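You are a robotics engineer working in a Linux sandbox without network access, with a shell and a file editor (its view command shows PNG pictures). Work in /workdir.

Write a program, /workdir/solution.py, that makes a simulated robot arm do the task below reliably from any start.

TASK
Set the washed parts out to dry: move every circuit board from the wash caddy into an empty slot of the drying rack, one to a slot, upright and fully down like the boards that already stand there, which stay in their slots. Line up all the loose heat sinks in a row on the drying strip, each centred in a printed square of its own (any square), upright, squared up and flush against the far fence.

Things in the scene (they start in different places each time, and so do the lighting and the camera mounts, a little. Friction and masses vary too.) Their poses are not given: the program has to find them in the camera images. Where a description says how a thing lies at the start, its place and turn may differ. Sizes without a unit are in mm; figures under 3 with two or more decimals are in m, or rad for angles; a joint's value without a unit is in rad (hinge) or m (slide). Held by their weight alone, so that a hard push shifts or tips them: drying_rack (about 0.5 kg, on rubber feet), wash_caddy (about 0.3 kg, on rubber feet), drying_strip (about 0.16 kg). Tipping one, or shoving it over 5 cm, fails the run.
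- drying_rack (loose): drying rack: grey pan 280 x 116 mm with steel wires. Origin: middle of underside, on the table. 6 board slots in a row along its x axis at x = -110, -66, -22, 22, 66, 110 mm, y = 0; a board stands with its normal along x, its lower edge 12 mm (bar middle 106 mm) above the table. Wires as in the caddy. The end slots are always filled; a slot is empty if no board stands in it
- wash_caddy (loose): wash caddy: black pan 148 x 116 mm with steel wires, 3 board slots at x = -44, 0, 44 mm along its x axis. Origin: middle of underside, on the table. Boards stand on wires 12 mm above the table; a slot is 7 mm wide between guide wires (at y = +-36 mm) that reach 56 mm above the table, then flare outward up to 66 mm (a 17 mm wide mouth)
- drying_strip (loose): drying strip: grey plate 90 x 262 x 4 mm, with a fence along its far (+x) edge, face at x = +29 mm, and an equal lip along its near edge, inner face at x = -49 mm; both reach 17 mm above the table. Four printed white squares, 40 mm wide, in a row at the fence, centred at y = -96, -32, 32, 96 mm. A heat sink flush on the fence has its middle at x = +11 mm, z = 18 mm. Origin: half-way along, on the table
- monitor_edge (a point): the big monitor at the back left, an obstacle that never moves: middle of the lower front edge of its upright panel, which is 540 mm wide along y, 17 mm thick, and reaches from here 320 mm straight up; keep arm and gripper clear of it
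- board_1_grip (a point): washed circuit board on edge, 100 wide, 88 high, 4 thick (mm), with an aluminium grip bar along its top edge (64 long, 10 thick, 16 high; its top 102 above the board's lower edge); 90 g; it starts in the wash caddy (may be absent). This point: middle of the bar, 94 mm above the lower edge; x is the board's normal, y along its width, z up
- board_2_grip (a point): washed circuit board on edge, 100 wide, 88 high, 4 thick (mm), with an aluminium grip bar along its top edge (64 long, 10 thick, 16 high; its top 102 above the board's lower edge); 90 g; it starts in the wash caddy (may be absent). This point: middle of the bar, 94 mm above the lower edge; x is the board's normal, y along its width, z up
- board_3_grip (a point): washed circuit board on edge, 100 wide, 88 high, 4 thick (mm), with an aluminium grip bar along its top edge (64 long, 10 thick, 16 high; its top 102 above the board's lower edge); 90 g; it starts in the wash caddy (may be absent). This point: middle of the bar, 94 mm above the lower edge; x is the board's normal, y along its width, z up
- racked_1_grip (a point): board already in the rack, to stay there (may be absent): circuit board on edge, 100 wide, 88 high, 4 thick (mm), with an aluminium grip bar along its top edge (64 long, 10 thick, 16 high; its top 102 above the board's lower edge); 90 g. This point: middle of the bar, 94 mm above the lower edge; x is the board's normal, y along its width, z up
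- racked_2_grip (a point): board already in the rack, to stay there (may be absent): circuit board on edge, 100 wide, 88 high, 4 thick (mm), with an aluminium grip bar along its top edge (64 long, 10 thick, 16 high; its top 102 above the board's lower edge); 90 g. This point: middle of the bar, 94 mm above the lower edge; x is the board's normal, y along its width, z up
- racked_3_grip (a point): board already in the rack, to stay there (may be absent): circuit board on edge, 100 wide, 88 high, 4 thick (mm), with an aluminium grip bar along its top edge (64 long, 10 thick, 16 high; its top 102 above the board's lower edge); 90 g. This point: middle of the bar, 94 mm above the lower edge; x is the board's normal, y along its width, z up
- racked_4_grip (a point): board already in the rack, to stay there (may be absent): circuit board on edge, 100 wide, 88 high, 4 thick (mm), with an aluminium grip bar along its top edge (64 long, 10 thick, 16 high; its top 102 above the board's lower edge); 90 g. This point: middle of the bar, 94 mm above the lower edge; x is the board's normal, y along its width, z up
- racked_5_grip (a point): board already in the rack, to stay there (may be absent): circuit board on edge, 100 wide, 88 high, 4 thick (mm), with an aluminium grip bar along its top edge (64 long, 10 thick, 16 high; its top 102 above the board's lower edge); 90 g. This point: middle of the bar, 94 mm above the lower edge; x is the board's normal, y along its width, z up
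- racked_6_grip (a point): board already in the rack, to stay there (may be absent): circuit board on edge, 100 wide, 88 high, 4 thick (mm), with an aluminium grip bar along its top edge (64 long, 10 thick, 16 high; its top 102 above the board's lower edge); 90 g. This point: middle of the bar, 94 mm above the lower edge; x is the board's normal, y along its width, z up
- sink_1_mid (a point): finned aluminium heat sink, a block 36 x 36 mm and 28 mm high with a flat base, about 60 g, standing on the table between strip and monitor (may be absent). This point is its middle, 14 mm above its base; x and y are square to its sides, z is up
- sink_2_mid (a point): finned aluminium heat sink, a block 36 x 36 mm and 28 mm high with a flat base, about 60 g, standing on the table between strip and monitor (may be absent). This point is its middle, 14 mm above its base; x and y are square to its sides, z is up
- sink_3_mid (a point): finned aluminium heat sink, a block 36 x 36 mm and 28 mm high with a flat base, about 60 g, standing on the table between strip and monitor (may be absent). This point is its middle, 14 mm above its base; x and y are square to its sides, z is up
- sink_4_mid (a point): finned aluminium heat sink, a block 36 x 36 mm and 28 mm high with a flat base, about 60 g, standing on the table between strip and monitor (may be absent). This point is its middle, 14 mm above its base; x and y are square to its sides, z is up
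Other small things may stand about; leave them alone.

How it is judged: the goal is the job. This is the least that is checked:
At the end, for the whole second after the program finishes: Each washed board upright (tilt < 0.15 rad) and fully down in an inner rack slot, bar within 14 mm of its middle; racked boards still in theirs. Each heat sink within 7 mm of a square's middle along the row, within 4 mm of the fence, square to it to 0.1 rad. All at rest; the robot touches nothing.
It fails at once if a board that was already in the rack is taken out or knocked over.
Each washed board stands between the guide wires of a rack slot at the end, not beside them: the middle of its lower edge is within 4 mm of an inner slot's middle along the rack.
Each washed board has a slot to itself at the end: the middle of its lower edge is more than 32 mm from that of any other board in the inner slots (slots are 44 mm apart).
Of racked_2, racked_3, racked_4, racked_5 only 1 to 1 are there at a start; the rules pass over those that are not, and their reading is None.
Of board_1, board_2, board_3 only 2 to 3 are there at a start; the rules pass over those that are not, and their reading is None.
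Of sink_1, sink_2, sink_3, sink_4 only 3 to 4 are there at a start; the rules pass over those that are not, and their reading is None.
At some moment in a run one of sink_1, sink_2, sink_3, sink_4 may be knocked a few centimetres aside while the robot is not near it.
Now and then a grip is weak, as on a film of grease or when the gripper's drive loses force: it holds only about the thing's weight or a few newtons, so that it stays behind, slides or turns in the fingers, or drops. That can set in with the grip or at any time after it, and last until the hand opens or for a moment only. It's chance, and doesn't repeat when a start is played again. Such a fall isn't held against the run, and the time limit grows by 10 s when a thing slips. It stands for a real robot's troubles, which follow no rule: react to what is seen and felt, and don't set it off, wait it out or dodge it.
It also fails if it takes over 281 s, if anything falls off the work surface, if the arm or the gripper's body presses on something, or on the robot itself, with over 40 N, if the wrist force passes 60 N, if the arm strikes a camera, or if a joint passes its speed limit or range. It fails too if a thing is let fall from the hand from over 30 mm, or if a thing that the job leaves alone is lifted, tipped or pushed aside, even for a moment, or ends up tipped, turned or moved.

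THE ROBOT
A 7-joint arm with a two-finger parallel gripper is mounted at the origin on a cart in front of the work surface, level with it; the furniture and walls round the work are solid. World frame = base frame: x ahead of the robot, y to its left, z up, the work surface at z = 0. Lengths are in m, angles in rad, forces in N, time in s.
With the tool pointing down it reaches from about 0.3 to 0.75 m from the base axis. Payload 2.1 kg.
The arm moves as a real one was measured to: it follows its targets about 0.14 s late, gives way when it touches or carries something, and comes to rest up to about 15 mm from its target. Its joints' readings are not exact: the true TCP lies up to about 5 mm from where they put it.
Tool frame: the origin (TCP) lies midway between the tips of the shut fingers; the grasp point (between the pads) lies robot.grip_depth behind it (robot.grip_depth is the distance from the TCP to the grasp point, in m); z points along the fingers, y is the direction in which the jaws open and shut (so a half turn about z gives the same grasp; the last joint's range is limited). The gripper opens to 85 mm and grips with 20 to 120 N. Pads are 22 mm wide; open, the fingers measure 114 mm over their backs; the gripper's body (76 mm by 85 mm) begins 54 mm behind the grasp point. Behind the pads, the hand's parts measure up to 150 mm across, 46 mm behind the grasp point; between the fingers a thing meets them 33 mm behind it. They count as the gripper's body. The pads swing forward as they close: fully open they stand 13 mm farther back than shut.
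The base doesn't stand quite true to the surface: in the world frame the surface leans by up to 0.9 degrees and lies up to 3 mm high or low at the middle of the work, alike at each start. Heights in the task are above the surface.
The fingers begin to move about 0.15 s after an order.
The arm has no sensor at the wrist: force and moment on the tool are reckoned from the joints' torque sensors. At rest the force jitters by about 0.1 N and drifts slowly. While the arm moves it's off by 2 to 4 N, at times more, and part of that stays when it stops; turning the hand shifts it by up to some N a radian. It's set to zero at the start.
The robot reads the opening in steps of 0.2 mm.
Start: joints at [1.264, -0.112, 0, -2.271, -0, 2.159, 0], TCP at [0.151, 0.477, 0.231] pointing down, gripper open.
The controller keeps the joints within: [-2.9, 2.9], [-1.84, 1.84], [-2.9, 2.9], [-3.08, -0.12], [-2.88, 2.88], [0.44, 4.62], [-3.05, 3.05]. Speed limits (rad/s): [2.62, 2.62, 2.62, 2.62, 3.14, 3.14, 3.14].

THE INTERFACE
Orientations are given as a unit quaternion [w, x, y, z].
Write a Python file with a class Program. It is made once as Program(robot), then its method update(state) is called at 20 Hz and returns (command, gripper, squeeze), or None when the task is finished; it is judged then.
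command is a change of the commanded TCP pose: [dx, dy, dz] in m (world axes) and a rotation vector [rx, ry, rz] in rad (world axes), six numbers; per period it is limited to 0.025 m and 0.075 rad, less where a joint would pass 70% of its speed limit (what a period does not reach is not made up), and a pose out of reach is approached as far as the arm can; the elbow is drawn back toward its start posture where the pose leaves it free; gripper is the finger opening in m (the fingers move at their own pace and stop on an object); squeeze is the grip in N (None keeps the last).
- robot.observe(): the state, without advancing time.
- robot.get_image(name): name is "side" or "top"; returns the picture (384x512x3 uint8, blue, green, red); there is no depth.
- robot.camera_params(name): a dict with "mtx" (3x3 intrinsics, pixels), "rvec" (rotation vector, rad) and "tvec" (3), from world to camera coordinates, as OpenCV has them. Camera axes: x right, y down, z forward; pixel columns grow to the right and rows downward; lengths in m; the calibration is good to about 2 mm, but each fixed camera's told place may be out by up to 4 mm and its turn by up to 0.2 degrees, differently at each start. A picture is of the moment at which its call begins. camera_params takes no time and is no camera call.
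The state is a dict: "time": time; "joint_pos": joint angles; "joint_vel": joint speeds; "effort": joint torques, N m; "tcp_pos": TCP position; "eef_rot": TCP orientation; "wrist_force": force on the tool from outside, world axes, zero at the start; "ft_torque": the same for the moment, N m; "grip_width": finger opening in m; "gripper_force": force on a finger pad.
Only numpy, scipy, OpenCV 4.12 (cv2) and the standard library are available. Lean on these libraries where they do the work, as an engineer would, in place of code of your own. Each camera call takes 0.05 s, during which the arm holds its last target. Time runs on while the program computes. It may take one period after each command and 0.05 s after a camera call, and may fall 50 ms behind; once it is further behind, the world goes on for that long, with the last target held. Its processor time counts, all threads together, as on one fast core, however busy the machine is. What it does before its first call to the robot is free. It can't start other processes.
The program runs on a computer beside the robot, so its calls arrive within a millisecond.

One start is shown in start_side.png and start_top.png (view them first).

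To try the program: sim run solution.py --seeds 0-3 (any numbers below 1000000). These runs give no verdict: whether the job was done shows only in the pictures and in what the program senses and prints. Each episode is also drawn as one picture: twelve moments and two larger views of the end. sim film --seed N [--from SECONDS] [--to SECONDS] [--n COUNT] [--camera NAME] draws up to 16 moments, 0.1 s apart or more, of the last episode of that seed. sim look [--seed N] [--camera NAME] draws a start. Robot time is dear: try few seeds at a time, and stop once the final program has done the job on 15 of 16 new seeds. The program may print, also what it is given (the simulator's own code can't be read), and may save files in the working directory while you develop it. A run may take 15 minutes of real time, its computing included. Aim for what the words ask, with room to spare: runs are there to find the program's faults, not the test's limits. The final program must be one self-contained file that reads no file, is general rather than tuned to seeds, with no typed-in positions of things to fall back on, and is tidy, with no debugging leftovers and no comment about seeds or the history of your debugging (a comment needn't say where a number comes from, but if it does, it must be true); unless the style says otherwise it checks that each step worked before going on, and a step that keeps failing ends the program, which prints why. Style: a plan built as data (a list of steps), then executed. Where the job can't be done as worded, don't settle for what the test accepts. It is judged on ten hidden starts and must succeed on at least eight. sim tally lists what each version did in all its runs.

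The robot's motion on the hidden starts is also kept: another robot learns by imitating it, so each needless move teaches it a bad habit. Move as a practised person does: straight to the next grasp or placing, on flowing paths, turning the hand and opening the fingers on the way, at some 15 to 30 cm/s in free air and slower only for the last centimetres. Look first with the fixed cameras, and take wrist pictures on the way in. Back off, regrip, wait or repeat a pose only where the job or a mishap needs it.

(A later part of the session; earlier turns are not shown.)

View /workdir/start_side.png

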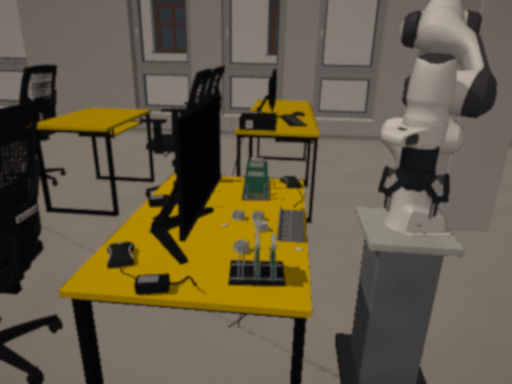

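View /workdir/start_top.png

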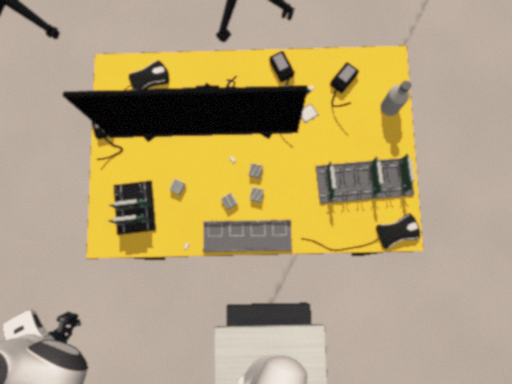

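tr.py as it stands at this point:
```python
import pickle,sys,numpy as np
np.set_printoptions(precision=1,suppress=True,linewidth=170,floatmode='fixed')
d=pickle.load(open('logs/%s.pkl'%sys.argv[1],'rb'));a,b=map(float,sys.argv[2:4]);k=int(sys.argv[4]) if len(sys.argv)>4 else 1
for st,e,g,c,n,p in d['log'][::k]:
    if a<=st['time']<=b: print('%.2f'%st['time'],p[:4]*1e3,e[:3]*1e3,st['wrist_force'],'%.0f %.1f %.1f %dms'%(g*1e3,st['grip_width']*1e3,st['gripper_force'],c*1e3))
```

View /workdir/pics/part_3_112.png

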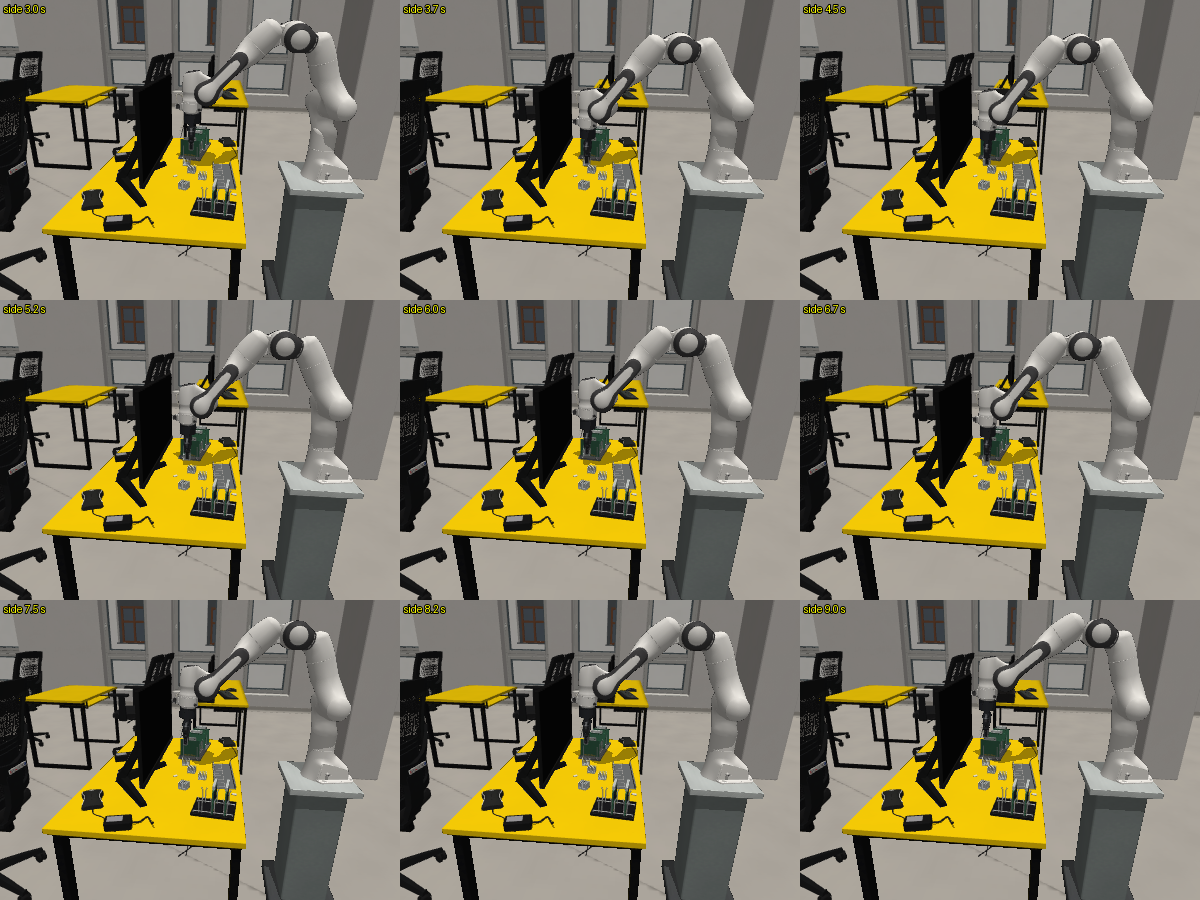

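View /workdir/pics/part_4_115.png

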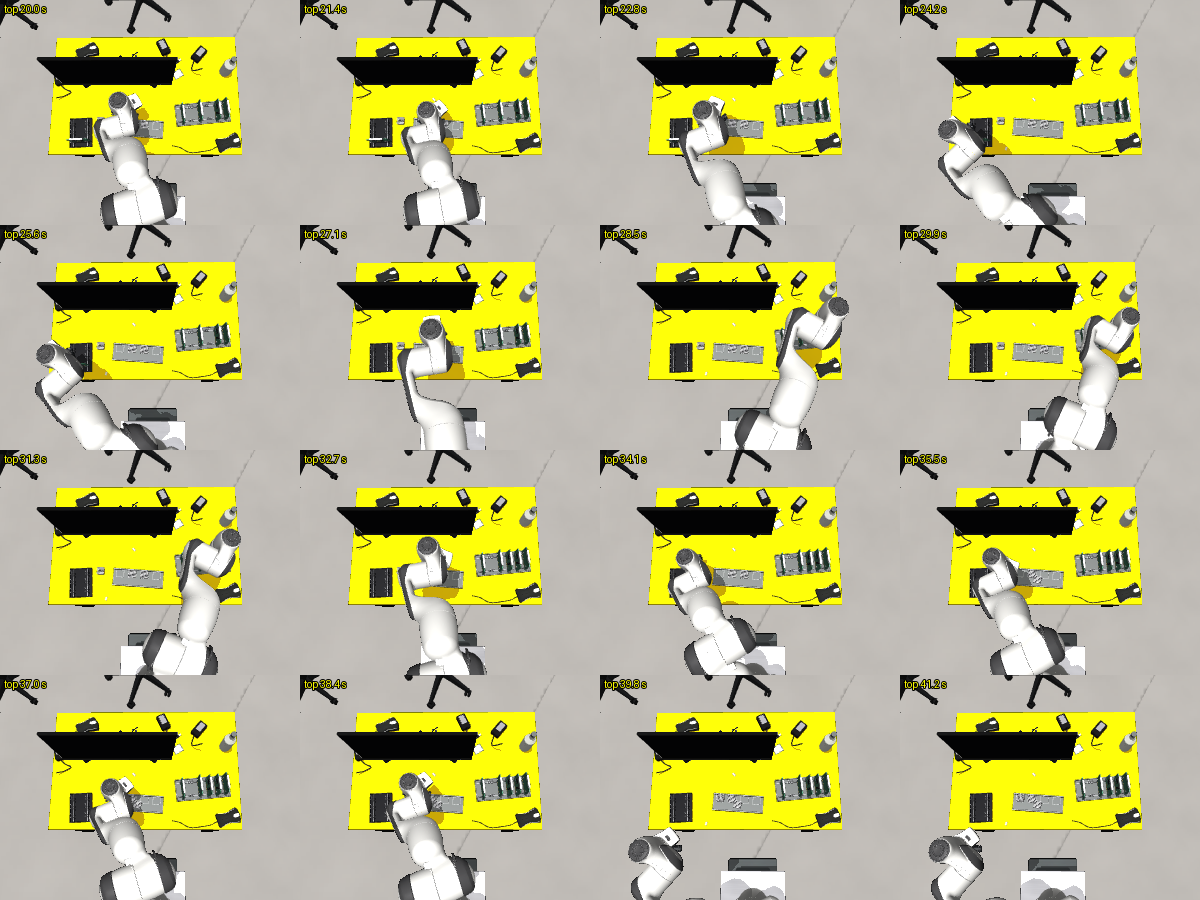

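```bash
cd /workdir && sim film --seed 112 --from 4.2 --to 11.8 --n 4 --camera side;  cat v4_debug.py wrap.py > dev.py; sim run dev.py --seeds 115 | tee out2.txt | cut -c1-170
```

```bash
cd /workdir && python3 -c "
import cv2
i=cv2.imread('pics/film_73_112.png')[675+60:675+310,800:1000]
cv2.imwrite('/tmp/z.png',cv2.resize(i,None,fx=4,fy=4,interpolation=cv2.INTER_CUBIC))"; sed -i 's/>9:/>14:/' hook_short.py; cat v4_debug.py wrap.py hook_short.py > dev2.py; sim run dev2.py --seeds 112 | tee out3.txt | cut -c1-170
```

View /tmp/z.png

```text
picture: /workdir/pics/part_5_112.png
seed 115: ran (41.63 s, 0.07 s of it while the program computed)
  peaks (forces smoothed over 0.04 s; joint_speed as a share of its limit): {'wrist_N': 7.99, 'joint_speed': 0.47}
  printed:
    log 31420
    0.0 Step(action='pick_sink', target=array([0.585, 0.028, 0.11 ]))
      grasp [0.585 0.028 0.009 0.11  0.   ] 0.06 0.009
    3.9 Step(action='line_up_sink', target=1)
      sink down True -1.5071040072644932 [ 2.714  0.854 -4.976] [ 0.136 -2.774] False
        square 1 0.0 0.0 True
    6.5 Step(action='pick_board', target=array([0.467, 0.372, 0.039]))
        square 1 0.85 0.87 False
        stray 0.93148774 [ 0.004 -0.075] 0.2617993877991494
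        stray 0.72797376 [ 0.008 -0.109] 0.0
        stray 0.56898844 [0.012 0.002] -0.39269908169872414
        stray 0.35410893 [-0.022  0.114] 0.0
        stray 0.32694468 [0.018 0.036] 0.0
        stray 0.27152893 [-0.02 -0.05] 0.0
    9.8 Step(action='rack_board', target=1)
      board down True 0.9001981384544333 [    0.097    -0.862 -1572.609] [-0.983 -3.005] False
        square 1 0.86 0.87 False
        stray 0.9128543 [ 0.004 -0.077] 0.1308996938995747
        stray 0.67529446 [ 0.008 -0.111] 0.0
        stray 0.5710412 [0.012 0.002] -0.39269908169872414
        stray 0.34594187 [-0.019 -0.05 ] 0.1308996938995747
        stray 0.3379008 [-0.017  0.114] 0.0
        stray 0.29707727 [0.018 0.036] 0.0
        stray 0.20572406 [-0.031 -0.082] 0.2617993877991494
    15.2 Step(action='pick_sink', target=array([ 0.591,  0.165, -0.445]))
      grasp [ 0.591  0.165  0.009 -0.447  0.   ] 0.06 0.009
    18.9 Step(action='line_up_sink', target=2)
      sink down True -0.8764881945052782 [ 2.838 -0.232 -0.944] [ 0.575 -2.672] False
        square 1 0.0 0.2 True
        square 2 0.0 0.0 True
        stray 0.91516376 [ 0.007 -0.099] 0.0
    21.7 Step(action='pick_board', target=array([0.424, 0.368, 0.039]))
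        square 1 0.87 0.87 False
        square 2 0.73 0.75 False
        stray 0.94398844 [-0.002 -0.078] 0.0
        stray 0.7750863 [-0.022 -0.106] 0.0
        stray 0.6552591 [ 0.012 -0.109] 0.0
        stray 0.400086 [-0.002  0.001] 0.5235987755982988
        stray 0.27990463 [-0.037 -0.075] 0.0
    25.0 Step(action='rack_board', target=2)
      board down True 0.5671764642900673 [    0.585    -1.142 -1573.135] [-0.4  -2.72] False
        square 1 0.89 0.9 False
        square 2 0.71 0.73 False
        stray 0.9546689 [-0.001 -0.078] 0.0
        stray 0.8147206 [-0.025 -0.103] 0.0
        stray 0.657419 [ 0.009 -0.111] 0.0
        stray 0.40556684 [-0.002  0.001] 0.0
        stray 0.3161261 [-0.02 -0.05] 0.2617993877991494
    30.4 Step(action='pick_sink', target=array([ 0.528,  0.27 , -0.028]))
      grasp [ 0.528  0.27   0.009 -1.598  0.   ] 0.06 0.009
    34.3 Step(action='line_up_sink', target=3)
      sink down False -6.296621490863029 [ 2.621 -0.676 -1.547] [ 1.134 -2.199] True
        square 1 0.84 0.93 False
        square 2 0.03 0.4 True
        square 3 0.0 0.0 True
        stray 0.95143807 [ 0.001 -0.071] 0.0
        stray 0.8358799 [ 0.008 -0.105] 0.0
        stray 0.6585577 [-0.022 -0.044] 0.0
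        stray 0.4349533 [-0.034 -0.077] 0.0
    38.2 Step(action='inspect', target=None)
        square 1 0.74 0.85 False
        square 2 0.78 0.88 False
        square 3 0.7 0.77 False
        stray 0.94453657 [-0.001 -0.078] 0.0
        stray 0.91991764 [-0.025  0.002] 0.0
        stray 0.7897987 [-0.02  -0.106] 0.0
        stray 0.6185899 [ 0.014 -0.109] 0.0
        stray 0.31497625 [-0.035 -0.075] -0.1308996938995747
        stray 0.2702383 [0.024 0.001] -0.39269908169872414
    All boards are racked and all heat sinks lined up.
seed 115 drawn, picture: /workdir/pics/film_74_115.png
1 run
```

```text
seed 112: ran (11.83 s, 0.08 s of it while the program computed)
  peaks (forces smoothed over 0.04 s; joint_speed as a share of its limit): {'wrist_N': 30.29, 'joint_speed': 0.33}
  printed:
    log 10300
    0.0 Step(action='pick_sink', target=array([ 0.614, -0.035,  0.029]))
      grasp [ 0.614 -0.035  0.009  0.029  0.   ] 0.052 0.009
    4.1 Step(action='line_up_sink', target=0)
    line_up_sink failed: the hand met something on its way.
    5.3 Step(action='put_sink_back', target=None)
    6.7 Step(action='inspect', target=None)
    inspect failed: the hand met something on its way.
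    7.7 Step(action='inspect', target=None)
    inspect failed: the hand met something on its way.
    8.7 Step(action='inspect', target=None)
    inspect failed: the hand met something on its way.
    9.6 Step(action='inspect', target=None)
    inspect failed: the hand met something on its way.
    Stopped: inspect keeps failing: the hand met something on its way.
seed 112 drawn, picture: /workdir/pics/film_75_112.png
1 run
```

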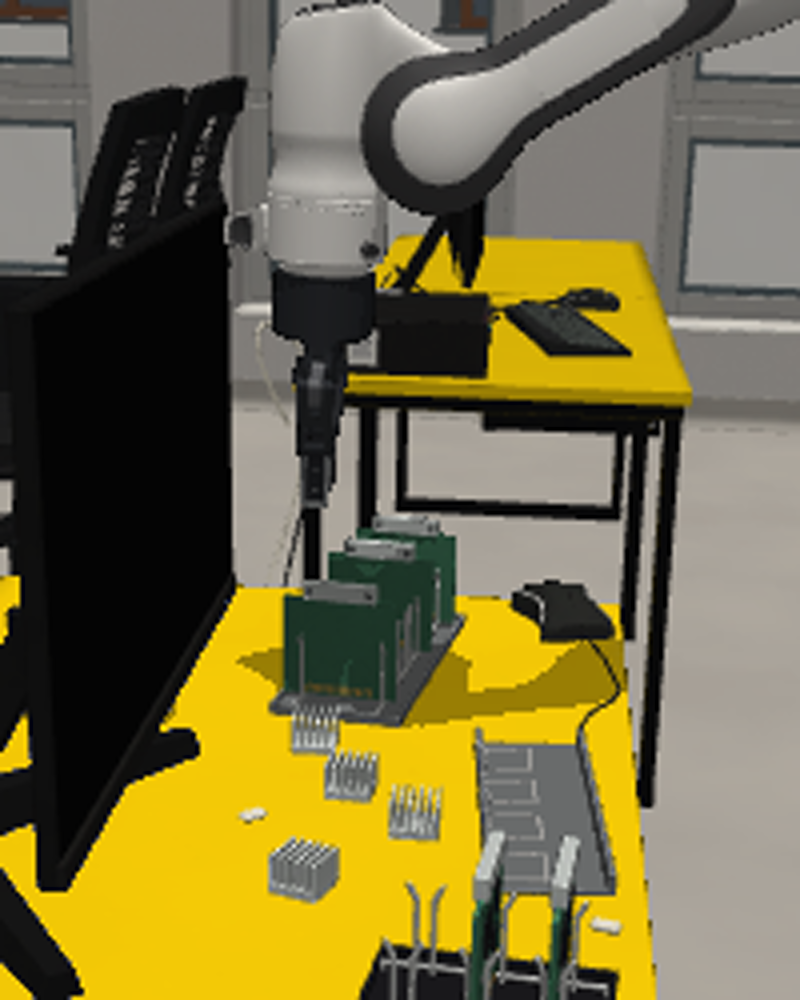

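```bash
cd /workdir && python3 tr.py 10300 2.9 8.0; cat shots.py; python3 - <<'E'
import pickle,numpy as np,cv2,solution as S
np.set_printoptions(precision=4,suppress=True)
d=pickle.load(open('logs/10300.pkl','rb'))
n,st,im=d['pics'][0][:3]
sc=S.Scene(S.Picture(S.Camera(d['cams']['top']),im,st['joint_pos']))
print(sc.monitor,sc.rack,sc.loose,sc.racked)
E
```

```text
2.93 [577.5   3.9 108.5 120.3] [ 0.6  1.2 -1.6] [-0.2 -1.8  1.4] 52 52.1 0.0 1ms
2.98 [585.9  -6.5  99.4 100.8] [ 0.0  2.9 -2.0] [ 2.0 -2.4  4.4] 52 52.1 0.0 0ms
3.03 [593.3 -15.6  89.5  83.6] [-0.4  4.2 -1.5] [ 1.3 -3.0  1.8] 52 52.1 0.0 0ms
3.08 [599.7 -22.8  78.8  67.3] [-0.8  4.8 -0.3] [ 2.4 -2.9  2.1] 52 52.1 0.0 0ms
3.13 [604.9 -28.2  67.7  53.0] [-1.0  4.7  1.4] [ 2.0 -1.5  1.1] 52 52.1 0.0 0ms
3.18 [608.7 -32.1  57.0  42.5] [-1.0  4.3  3.2] [-0.1 -0.9  0.7] 52 52.1 0.0 0ms
3.23 [609.1 -34.5  47.0  32.2] [1.4 3.8 4.9] [-5.5 -0.6  1.3] 52 52.1 0.0 0ms
3.28 [608.8 -36.6  39.0  26.5] [3.4 3.9 5.6] [-5.8 -0.3  0.7] 52 52.1 0.0 0ms
3.33 [609.1 -38.0  33.3  23.6] [4.1 4.2 4.9] [-8.2 -0.5  2.6] 52 52.1 0.0 1ms
3.38 [609.5 -38.6  29.6  21.6] [4.2 4.2 3.2] [-9.5 -0.8  3.8] 52 52.1 0.0 0ms
3.43 [609.8 -38.3  27.3  20.5] [4.1 3.7 1.0] [-10.2  -2.3   3.8] 52 52.1 0.0 0ms
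3.48 [610.1 -37.6  25.7  20.0] [ 3.9  3.0 -1.3] [-10.9  -3.1   4.6] 52 52.1 0.0 1ms
3.53 [610.4 -36.9  24.1  19.7] [ 3.5  2.3 -3.2] [-13.0  -2.1   5.9] 52 52.1 0.0 0ms
3.58 [610.6 -36.2  22.0  19.7] [ 3.3  1.6 -4.3] [-11.4  -2.0   5.4] 52 52.1 0.0 1ms
3.63 [610.8 -35.7  19.3  19.9] [ 3.1  1.1 -4.3] [-10.4  -1.9   5.0] 52 52.1 0.0 0ms
3.68 [610.9 -35.1  15.9  20.5] [ 3.0  0.5 -3.3] [-11.2  -2.0   4.6] 52 52.1 0.0 0ms
3.73 [610.7 -34.5  12.5  21.1] [ 3.2 -0.1 -1.5] [-12.1  -1.8   3.7] 52 52.1 0.0 0ms
3.78 [610.4 -34.0   9.7  21.7] [ 3.5 -0.6  0.3] [-13.6  -1.5   4.7] 0 52.1 0.0 0ms
3.83 [610.2 -33.9   7.9  23.1] [ 3.7 -0.7  1.5] [-13.8  -2.5   3.6] 0 52.1 0.0 0ms
3.88 [609.9 -34.3   7.2  25.3] [ 4.0 -0.3  1.9] [-12.8  -2.4   1.5] 0 52.1 0.0 0ms
3.93 [609.7 -34.6   6.9  26.4] [ 4.2 -0.0  2.1] [-14.2  -2.2   2.1] 0 52.1 0.0 0ms
3.98 [609.7 -34.6   6.8  25.2] [ 4.2 -0.0  2.2] [-17.3  -1.9   4.0] 0 46.1 0.0 0ms
4.03 [609.8 -34.4   6.7  23.1] [ 4.1 -0.2  2.3] [-19.5  -2.2   4.8] 0 38.7 0.0 0ms
4.08 [610.0 -34.5   7.2  21.8] [ 3.9 -0.1  1.8] [-26.3  -0.9   5.2] 0 35.2 50.8 1ms
4.13 [610.1 -34.5   7.5  20.5] [ 3.8 -0.1  1.5] [-26.1  -1.2   6.8] 0 35.2 50.8 1ms
4.18 [610.1 -34.5   7.6  20.1] [ 3.8 -0.1  1.4] [-27.0  -1.0   7.4] 0 35.2 50.8 0ms
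4.23 [610.1 -34.6   7.6  20.1] [ 3.8 -0.0  1.4] [-28.1  -1.1   7.3] 0 35.2 50.8 1ms
4.28 [610.1 -34.6   7.6  20.3] [3.8 0.0 1.4] [-28.2  -1.1   7.3] 0 35.2 50.8 1ms
4.33 [610.1 -34.7   7.7  20.7] [3.8 0.1 1.4] [-28.3  -1.1   6.6] 0 35.2 50.8 0ms
4.38 [610.1 -34.8   7.7  21.1] [3.8 0.2 1.6] [-28.0  -1.3   5.6] 0 35.2 50.8 0ms
4.43 [610.0 -35.0   7.8  21.3] [3.9 0.5 2.2] [-27.6  -1.3   3.9] 0 35.2 50.8 1ms
4.48 [610.0 -35.3   7.9  21.1] [3.9 0.7 3.4] [-26.6  -1.9   1.8] 0 35.2 50.8 1ms
4.53 [609.9 -35.4   8.0  21.0] [4.0 0.8 5.3] [-24.5  -2.7  -0.7] 0 35.2 50.8 1ms
4.58 [609.5 -35.5   8.2  22.3] [4.4 0.9 7.8] [-18.4  -3.4  -5.0] 0 35.2 50.8 1ms
4.63 [608.9 -35.7   8.8  25.3] [ 4.9  1.1 10.7] [-18.7  -2.9  -6.9] 0 35.2 50.8 0ms
4.68 [608.2 -35.5  10.5  28.0] [ 5.2  0.9 13.0] [-21.3  -2.5  -8.4] 0 35.2 50.8 0ms
4.73 [607.8 -34.9  13.6  27.8] [ 4.7  0.3 14.0] [-22.4  -2.8  -8.5] 0 35.2 50.8 0ms
4.78 [608.0 -34.3  18.5  27.9] [ 2.7 -0.1 13.3] [-19.4  -2.6  -7.8] 0 35.2 50.8 0ms
4.83 [609.0 -34.1  25.1  33.1] [-1.5 -0.1 10.5] [-13.6  -2.8  -6.7] 0 35.2 50.8 1ms
4.88 [610.6 -34.1  33.4  40.7] [0.0 0.0 0.0] [-4.6 -1.7 -4.2] 0 35.2 50.8 1ms
4.93 [612.7 -33.8  42.9  47.9] [-2.1 -0.3 -9.5] [ 0.1 -3.7 -2.0] 0 35.2 50.8 1ms
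4.98 [614.1 -32.5  50.6  49.0] [ -3.6  -1.7 -17.1] [-8.2 -2.1 -0.7] 0 35.2 50.8 0ms
5.03 [613.2 -31.5  52.7  48.6] [ -2.6  -2.6 -19.3] [-14.9  -1.5   5.4] 0 35.2 50.8 0ms
5.08 [612.1 -31.8  49.8  47.4] [ -1.6  -2.4 -16.0] [-9.5 -1.2  4.7] 0 35.2 50.8 0ms
5.13 [611.2 -33.0  43.8  45.9] [-0.7 -1.2 -8.3] [-11.8  -2.4   4.2] 0 35.2 50.8 1ms
5.18 [610.3 -34.5  37.6  44.7] [0.2 0.3 1.1] [-12.8  -3.1   2.9] 0 35.2 50.8 0ms
5.23 [609.5 -35.3  34.2  43.2] [1.1 1.2 9.4] [-12.9  -3.4  -2.0] 0 35.2 50.8 0ms
5.28 [608.3 -35.2  34.1  41.5] [ 2.2  1.0 15.5] [-14.8  -3.3  -6.1] 0 35.2 50.8 1ms
5.33 [607.0 -34.4  36.3  39.3] [ 3.6  0.3 19.1] [-18.3  -2.6  -7.5] 0 35.2 50.8 1ms
5.38 [606.6 -33.8  40.3  38.0] [ 4.0 -0.4 19.3] [-21.4  -2.8  -8.7] 0 35.2 50.8 0ms
5.43 [606.9 -33.4  45.5  36.7] [ 3.7 -0.7 16.7] [-24.8  -1.4  -8.7] 0 35.2 50.8 0ms
5.48 [607.5 -33.3  50.7  36.6] [ 3.0 -0.8 12.5] [-24.0  -0.9  -8.2] 0 35.2 50.8 0ms
5.53 [608.4 -33.4  54.9  37.0] [ 2.1 -0.8  8.5] [-22.1  -0.5  -7.5] 0 35.2 50.8 1ms
5.58 [609.1 -33.7  57.7  38.0] [ 1.4 -0.5  5.7] [-21.7   0.8  -5.4] 0 35.2 50.8 0ms
5.63 [609.5 -34.0  59.3  38.1] [ 1.0 -0.1  4.1] [-22.2   0.6  -4.8] 0 35.2 50.8 0ms
5.68 [609.8 -34.1  60.0  35.7] [ 0.8 -0.1  3.4] [-21.2   0.4  -4.2] 0 35.2 50.8 1ms
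5.73 [609.9 -34.0  60.3  33.1] [ 0.6 -0.1  3.1] [-18.2  -0.2  -4.2] 0 35.2 50.8 1ms
5.78 [610.0 -34.0  60.5  32.4] [ 0.5 -0.2  2.9] [-18.6   0.0  -4.5] 0 35.2 50.8 1ms
5.83 [610.0 -34.0  60.6  32.1] [ 0.5 -0.2  2.8] [-19.0   0.1  -4.6] 0 35.2 50.8 1ms
5.88 [610.0 -33.9  60.7  31.4] [ 0.4 -0.3  2.8] [-17.5  -0.1  -4.4] 0 35.2 50.8 1ms
5.93 [610.0 -33.9  60.7  30.1] [ 0.4 -0.4  2.6] [-16.2   0.1  -4.4] 0 35.2 50.8 1ms
5.98 [610.1 -33.8  60.7  28.5] [ 0.2 -0.5  2.3] [-16.3   0.2  -4.0] 0 35.2 50.8 0ms
6.03 [610.3 -33.6  60.6  26.5] [-0.0 -0.7  1.4] [-16.0   0.3  -3.5] 0 35.2 50.8 0ms
6.08 [610.5 -33.4  60.6  24.8] [-0.2 -1.0 -0.2] [-17.0   0.6  -2.9] 0 35.2 50.8 1ms
6.13 [610.7 -33.2  60.4  23.5] [-0.5 -1.2 -2.7] [-19.9   0.9   0.1] 0 35.2 50.8 1ms
6.18 [611.3 -33.3  59.9  24.1] [-1.1 -1.1 -6.0] [-22.2   1.6   3.9] 0 35.2 50.8 0ms
6.23 [612.5 -33.8  59.0  25.6] [-2.4 -0.6 -9.7] [-21.2   1.0   6.1] 0 35.2 50.8 0ms
6.28 [613.4 -34.4  56.7  25.9] [ -3.3  -0.0 -12.7] [-19.0   0.4   7.3] 0 35.2 50.8 0ms
6.33 [613.3 -35.1  52.1  25.1] [ -3.2   0.6 -13.8] [-11.4  -0.9   6.4] 0 35.2 50.8 1ms
6.38 [612.8 -35.6  44.9  25.0] [ -2.7   1.1 -12.2] [-12.7  -0.7   5.8] 0 35.2 50.8 0ms
6.43 [612.3 -35.8  35.9  25.3] [0.0 0.0 0.0] [-13.9  -1.8   5.0] 48 35.2 50.8 0ms
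6.48 [613.0 -35.9  20.6  26.2] [-0.7  0.1 15.3] [-13.8  -0.6   3.2] 48 35.2 50.8 48ms
6.58 [613.7 -35.8  18.0  26.3] [-1.4  0.0 18.0] [-11.3  -1.7  -3.0] 48 35.2 50.8 0ms
6.63 [613.2 -35.6  18.5  26.5] [-1.0 -0.2 17.4] [-16.4  -0.9  -6.3] 48 40.9 0.0 0ms
6.68 [611.4 -35.4  22.2  26.8] [ 0.9 -0.4 13.7] [-19.8  -1.2  -8.7] 48 47.2 0.0 1ms
6.73 [610.2 -35.3  28.9  26.9] [ 2.1 -0.5  7.0] [-23.3  -0.8  -8.1] 48 48.0 0.0 0ms
6.78 [610.6 -35.5  36.3  25.6] [ 1.6 -0.3 -0.4] [-22.8  -1.3  -6.4] 48 48.0 0.0 0ms
6.83 [612.1 -36.2  42.2  25.3] [ 0.2  0.4 -6.3] [-20.7  -2.7  -4.4] 48 48.0 0.0 0ms
6.88 [612.9 -36.9  45.6  26.4] [-0.6  1.1 -9.5] [-20.5  -2.6  -1.4] 48 48.0 0.0 1ms
6.93 [613.3 -37.3  47.1  26.3] [ -1.0   1.5 -10.4] [-20.3  -2.9   0.6] 48 48.0 0.0 0ms
6.98 [613.5 -37.4  47.6  24.0] [-1.4  1.8 -9.5] [-16.8  -3.6   0.5] 48 48.0 0.0 1ms
7.03 [613.6 -37.4  47.9  22.1] [-1.9  2.3 -7.2] [-13.6  -4.8  -2.7] 48 48.0 0.0 1ms
7.08 [613.5 -37.1  48.5  22.5] [-2.7  3.0 -3.5] [-12.7  -4.7  -4.2] 48 48.0 0.0 0ms
7.13 [612.9 -35.8  50.4  25.1] [-3.7  3.5  0.5] [-11.3  -3.8  -5.1] 48 48.0 0.0 0ms
7.18 [612.3 -33.1  55.1  27.8] [-5.7  3.7  3.2] [-8.1 -3.0 -6.0] 48 48.0 0.0 0ms
7.23 [612.6 -29.1  63.6  30.4] [-9.6  3.7  3.2] [-4.1 -2.1 -3.6] 48 48.0 0.0 0ms
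7.28 [613.9 -23.8  76.1  34.6] [0.0 0.0 0.0] [ 2.1 -3.5 -2.2] 48 48.0 0.0 1ms
7.33 [614.0 -17.0  91.1  38.6] [ -0.1  -6.8 -15.1] [ 1.2 -1.3 -0.8] 48 48.0 0.0 1ms
7.38 [614.7 -10.2 105.7  47.6] [ -0.8 -13.6 -29.6] [ 0.7 -0.2  2.2] 48 48.0 0.0 0ms
7.43 [615.6  -6.7 115.8  52.1] [ -1.7 -17.1 -39.7] [-0.2  1.5  4.7] 48 48.0 0.0 0ms
7.48 [615.9  -8.0 118.9  50.2] [ -2.0 -15.8 -42.3] [0.4 0.8 4.6] 48 48.0 0.0 0ms
7.53 [616.7 -13.2 114.9  42.7] [ -2.8 -10.6 -36.7] [-0.2  1.4  5.0] 48 48.0 0.0 0ms
7.58 [618.1 -21.3 104.9  33.0] [ -4.2  -2.5 -23.6] [-43.8   4.3  14.8] 48 48.0 0.0 0ms
7.63 [615.6 -29.6  92.4  24.4] [-1.8  5.8 -6.1] [-13.9  -1.7   3.1] 48 48.0 0.0 0ms
7.68 [613.9 -35.2  82.8  22.1] [-0.0 11.4  9.5] [-14.1  -4.1   1.9] 48 48.0 0.0 0ms
7.73 [613.0 -37.4  78.7  20.9] [ 0.9 13.6 19.3] [-15.7  -6.2  -4.0] 48 48.0 0.0 1ms
7.78 [611.9 -36.5  79.6  21.8] [ 2.0 12.7 22.7] [-21.8  -5.7  -6.2] 48 48.0 0.0 0ms
7.83 [610.7 -33.6  83.8  25.3] [ 3.2  9.8 21.0] [-22.5  -4.8  -6.9] 48 48.0 0.0 0ms
7.88 [610.6 -30.0  90.0  29.7] [ 3.2  6.2 15.8] [-26.2  -3.6  -6.2] 48 48.0 0.0 0ms
7.93 [611.4 -27.1  96.4  31.9] [2.4 3.4 9.9] [-24.0  -3.5  -5.4] 48 48.0 0.0 0ms
7.98 [612.6 -25.2 101.5  32.2] [1.0 1.8 5.3] [-21.3  -3.0  -3.6] 48 48.0 0.0 0ms
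import pickle,sys,cv2,numpy as np
d=pickle.load(open('logs/%s.pkl'%sys.argv[1],'rb'));a,b=map(float,sys.argv[2:4]);o=[]
for n,st,im,k,off in d['pics']:
    if a<=st['time']<=b:
        t=cv2.resize(im[110:280,70:440] if n=='top' else im[130:300,70:440],None,fx=2.2,fy=2.2,interpolation=cv2.INTER_CUBIC);cv2.putText(t,'%.1f'%st['time'],(5,20),0,.7,(0,0,255),2);o.append(t)
if len(o)%2:o.append(o[0]*0)
cv2.imwrite('/tmp/m.png',np.vstack([np.hstack(o[i:i+2]) for i in range(0,len(o),2)]))
[np.float64(0.7193445854384087), np.float64(0.16816509699512044), 0, 0.0085, 0.28, np.float64(0.38465440067929596)] [ 0.5901 -0.2329  1.4267] [array([ 0.5928,  0.2081, -0.3406]), array([ 0.5244,  0.1078, -0.0114]), array([ 0.579 ,  0.0467, -0.0868]), array([ 0.6139, -0.0346,  0.0291])] {0: array([ 0.5712, -0.3421,  1.4267]), 2: array([ 0.5876, -0.2558,  1.4267]), 5: array([ 0.6087, -0.1258,  1.4267])}
```

```bash
cd /workdir && cat > mon.py <<'E'
import pickle,numpy as np,cv2,glob,solution as S
np.set_printoptions(precision=4,suppress=True)
for f in sorted(glob.glob('logs/*.pkl')):
    d=pickle.load(open(f,'rb'))
    if not d['pics']: continue
    n,st,im=d['pics'][0][:3]
    cam=S.Camera(d['cams']['top'])
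    sc=S.Scene(S.Picture(cam,im,st['joint_pos']))
    print(f,np.array(sc.monitor),cam.centre, 'max sink x %.3f'%max(p[0] for p in sc.loose))
    if '10300' in f:
        m=sc.monitor;o=[]
        for k,c in ((0,cam),(1,S.Camera(d['cams']['side']))):
            im=cv2.resize(d['pics'][k][2],None,fx=3,fy=3,interpolation=cv2.INTER_CUBIC)
            P=np.array([[m[0]-.0085,m[1]-.28+dy,m[5]-.33+dz] for dy,dz in((0.02,0),(.56,0),(.56,.32),(0.02,.32))])
            cv2.polylines(im,[np.int32((c.project(P)+.5)*3)],True,(0,0,255),1);o.append(im[200:1000,200:1100])
        cv2.imwrite('/tmp/z.png',np.hstack(o))
E
python3 mon.py
```

View /tmp/z.png

```text
logs/04244.pkl [0.723  0.1699 0.     0.0085 0.28   0.3729] [0.2978 0.003  1.4194] max sink x 0.583
logs/07206.pkl [0.7137 0.1712 0.     0.0085 0.28   0.3864] [0.3166 0.012  1.3986] max sink x 0.596
logs/10300.pkl [0.7193 0.1682 0.     0.0085 0.28   0.3847] [0.2981 0.0114 1.4089] max sink x 0.614
logs/13523.pkl [0.7139 0.1655 0.     0.0085 0.28   0.3858] [0.3197 0.0127 1.3905] max sink x 0.570
logs/21787.pkl [0.7153 0.1628 0.     0.0085 0.28   0.3924] [0.3211 0.0066 1.4254] max sink x 0.587
logs/25412.pkl [0.7232 0.1643 0.     0.0085 0.28   0.3731] [0.3062 0.0108 1.4231] max sink x 0.592
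logs/29674.pkl [0.7164 0.1602 0.     0.0085 0.28   0.3887] [0.3237 0.02   1.4149] max sink x 0.585
logs/31420.pkl [0.7239 0.161  0.     0.0085 0.28   0.37  ] [0.3025 0.0043 1.405 ] max sink x 0.591
logs/35921.pkl [0.7199 0.1675 0.     0.0085 0.28   0.3818] [ 0.2959 -0.0021  1.3889] max sink x 0.605
logs/44875.pkl [0.7216 0.1611 0.     0.0085 0.28   0.3768] [ 0.2946 -0.0076  1.4083] max sink x 0.604
logs/45631.pkl [0.7234 0.1697 0.     0.0085 0.28   0.3705] [0.2877 0.0015 1.4171] max sink x 0.608
logs/49724.pkl [0.7202 0.1645 0.     0.0085 0.28   0.3827] [ 0.3024 -0.0059  1.4196] max sink x 0.614
logs/54154.pkl [0.7237 0.1618 0.     0.0085 0.28   0.372 ] [0.3198 0.0242 1.3892] max sink x 0.571
logs/55219.pkl [0.7278 0.1696 0.     0.0085 0.28   0.3687] [0.3164 0.0023 1.4249] max sink x 0.607
logs/57962.pkl [0.7085 0.1699 0.     0.0085 0.28   0.4043] [0.318  0.0142 1.3931] max sink x 0.569
logs/64296.pkl [0.7147 0.1598 0.     0.0085 0.28   0.3903] [0.2927 0.0084 1.421 ] max sink x 0.551
logs/64483.pkl [0.7212 0.1646 0.     0.0085 0.28   0.3791] [0.2994 0.0053 1.4226] max sink x 0.613
logs/65861.pkl [0.7231 0.1629 0.     0.0085 0.28   0.3834] [0.3157 0.0257 1.396 ] max sink x 0.616
logs/70639.pkl [0.7224 0.1618 0.     0.0085 0.28   0.3742] [0.2926 0.0207 1.41  ] max sink x 0.559
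logs/78498.pkl [0.7256 0.1649 0.     0.0085 0.28   0.3822] [0.29   0.0074 1.4161] max sink x 0.602
logs/79093.pkl [0.7103 0.1723 0.     0.0085 0.28   0.4031] [0.2936 0.0073 1.3902] max sink x 0.537
logs/79913.pkl [0.7143 0.1659 0.     0.0085 0.28   0.3917] [0.2937 0.0133 1.4201] max sink x 0.548
logs/81998.pkl [0.7103 0.1633 0.     0.0085 0.28   0.3944] [0.2955 0.0118 1.3903] max sink x 0.567
logs/84445.pkl [0.721  0.1592 0.     0.0085 0.28   0.3798] [0.3009 0.0153 1.4197] max sink x 0.610
logs/89029.pkl [0.7135 0.1632 0.     0.0085 0.28   0.3977] [0.3181 0.0071 1.415 ] max sink x 0.596
logs/93536.pkl [0.7218 0.1643 0.     0.0085 0.28   0.3679] [0.3153 0.0205 1.3882] max sink x 0.590
logs/98358.pkl [0.7248 0.1617 0.     0.0085 0.28   0.3773] [0.3027 0.0077 1.4198] max sink x 0.594
logs/99348.pkl [0.7277 0.1637 0.     0.0085 0.28   0.3682] [ 0.3174 -0.0015  1.398 ] max sink x 0.596
Traceback (most recent call last):
  File "/workdir/mon.py", line 5, in <module>
    if not d['pics']: continue
           ~^^^^^^^^
TypeError: tuple indices must be integers or slices, not str
```

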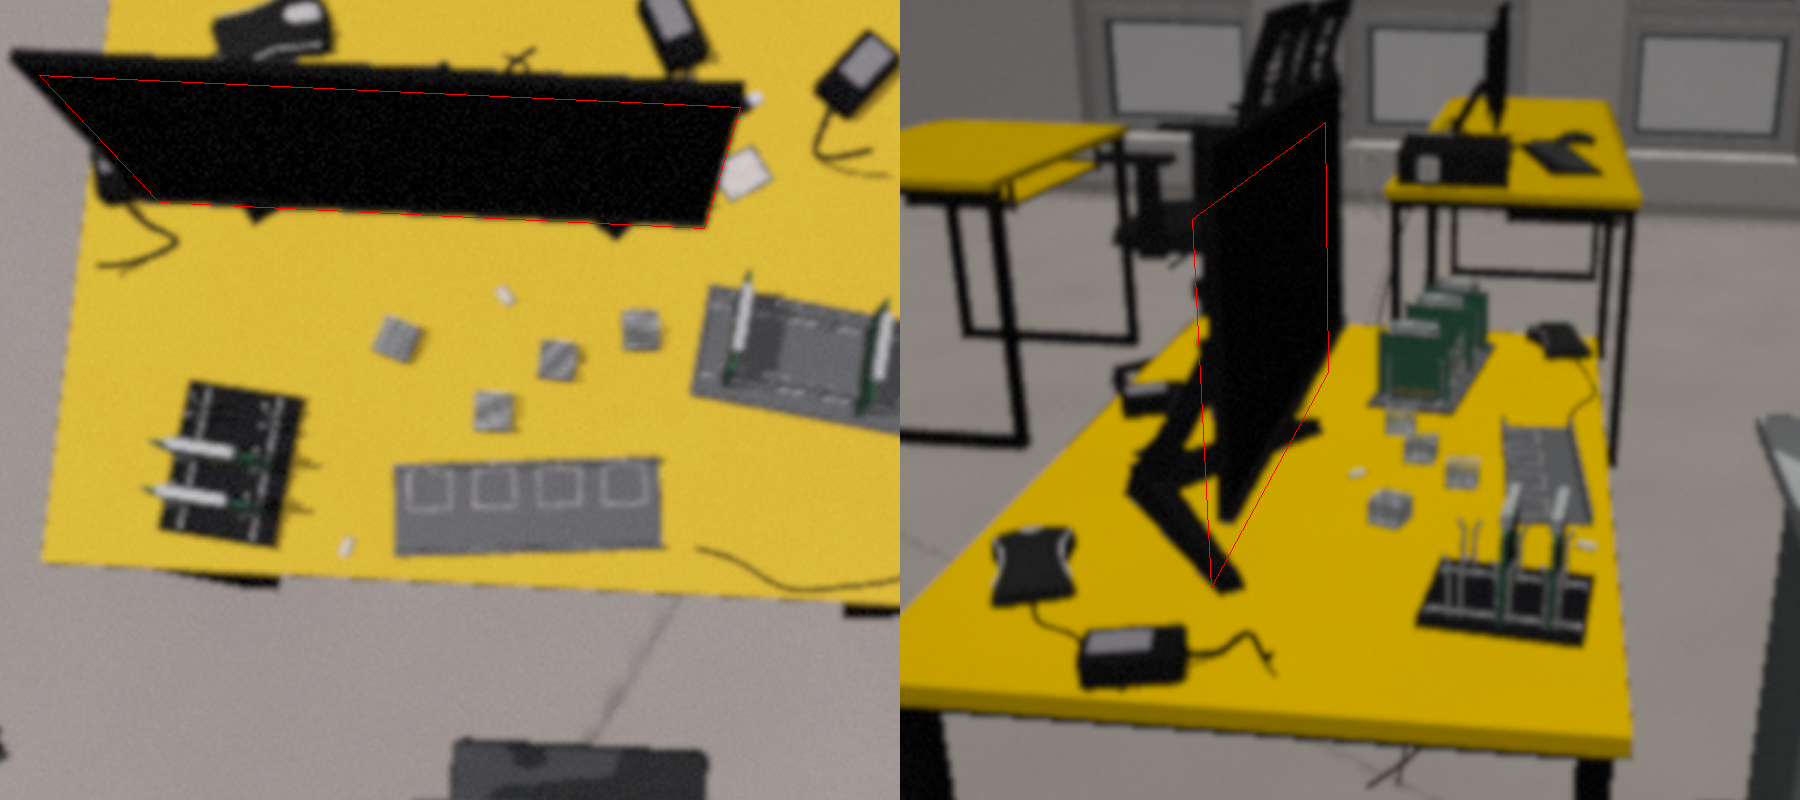

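```bash
cd /workdir && cat > mon2.py <<'E'
import pickle,numpy as np,cv2,glob,solution as S
np.set_printoptions(precision=4,suppress=True)
d=pickle.load(open('logs/10300.pkl','rb'))
C=[S.Camera(d['cams'][k]) for k in('top','side')]
print(C[1].centre)
def tri(a,b):
    A=np.zeros((3,3));B=np.zeros(3)
    for c,p in zip(C,(a,(b[0]-900,b[1]))):
        u=(np.array(p)+200)/3-.5
        r=c.rotation.T@np.linalg.solve(c.matrix,[*u,1]);r/=np.linalg.norm(r)
        M=np.eye(3)-np.outer(r,r);A+=M;B+=M@c.centre
    X=np.linalg.solve(A,B);return X,[(c.project(X)+.5)*3-200 for c in C]
print(tri((705,228),(1342,335)));print(tri((125,200),(1236,522)));print(tri((745,85),(1334,88)));print(tri((10,50),(1197,132)))
o=[]
for k in (0,1):
    im=d['pics'][k][2];im=np.uint8(255*(im/255.)**.4)
    o.append(cv2.resize(im,None,fx=3,fy=3,interpolation=cv2.INTER_CUBIC)[200:1000,150:1050])
cv2.imwrite('/tmp/z.png',np.hstack(o))
E
python3 mon2.py
```

View /tmp/z.png

```text
[0.4459 1.2891 0.5703]
(array([ 0.6933, -0.0879,  0.1088]), [array([705.0248, 229.1943]), array([441.153 , 334.7374])])
(array([0.6873, 0.4572, 0.1248]), [array([125.3174, 203.4603]), array([332.2298, 520.8155])])
(array([ 0.7054, -0.0908,  0.4173]), [array([745.4573,  92.4123]), array([429.7595,  86.1925])])
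(array([0.7042, 0.4446, 0.4396]), [array([ 9.7401, 48.9975]), array([297.9044, 132.4484])])
```

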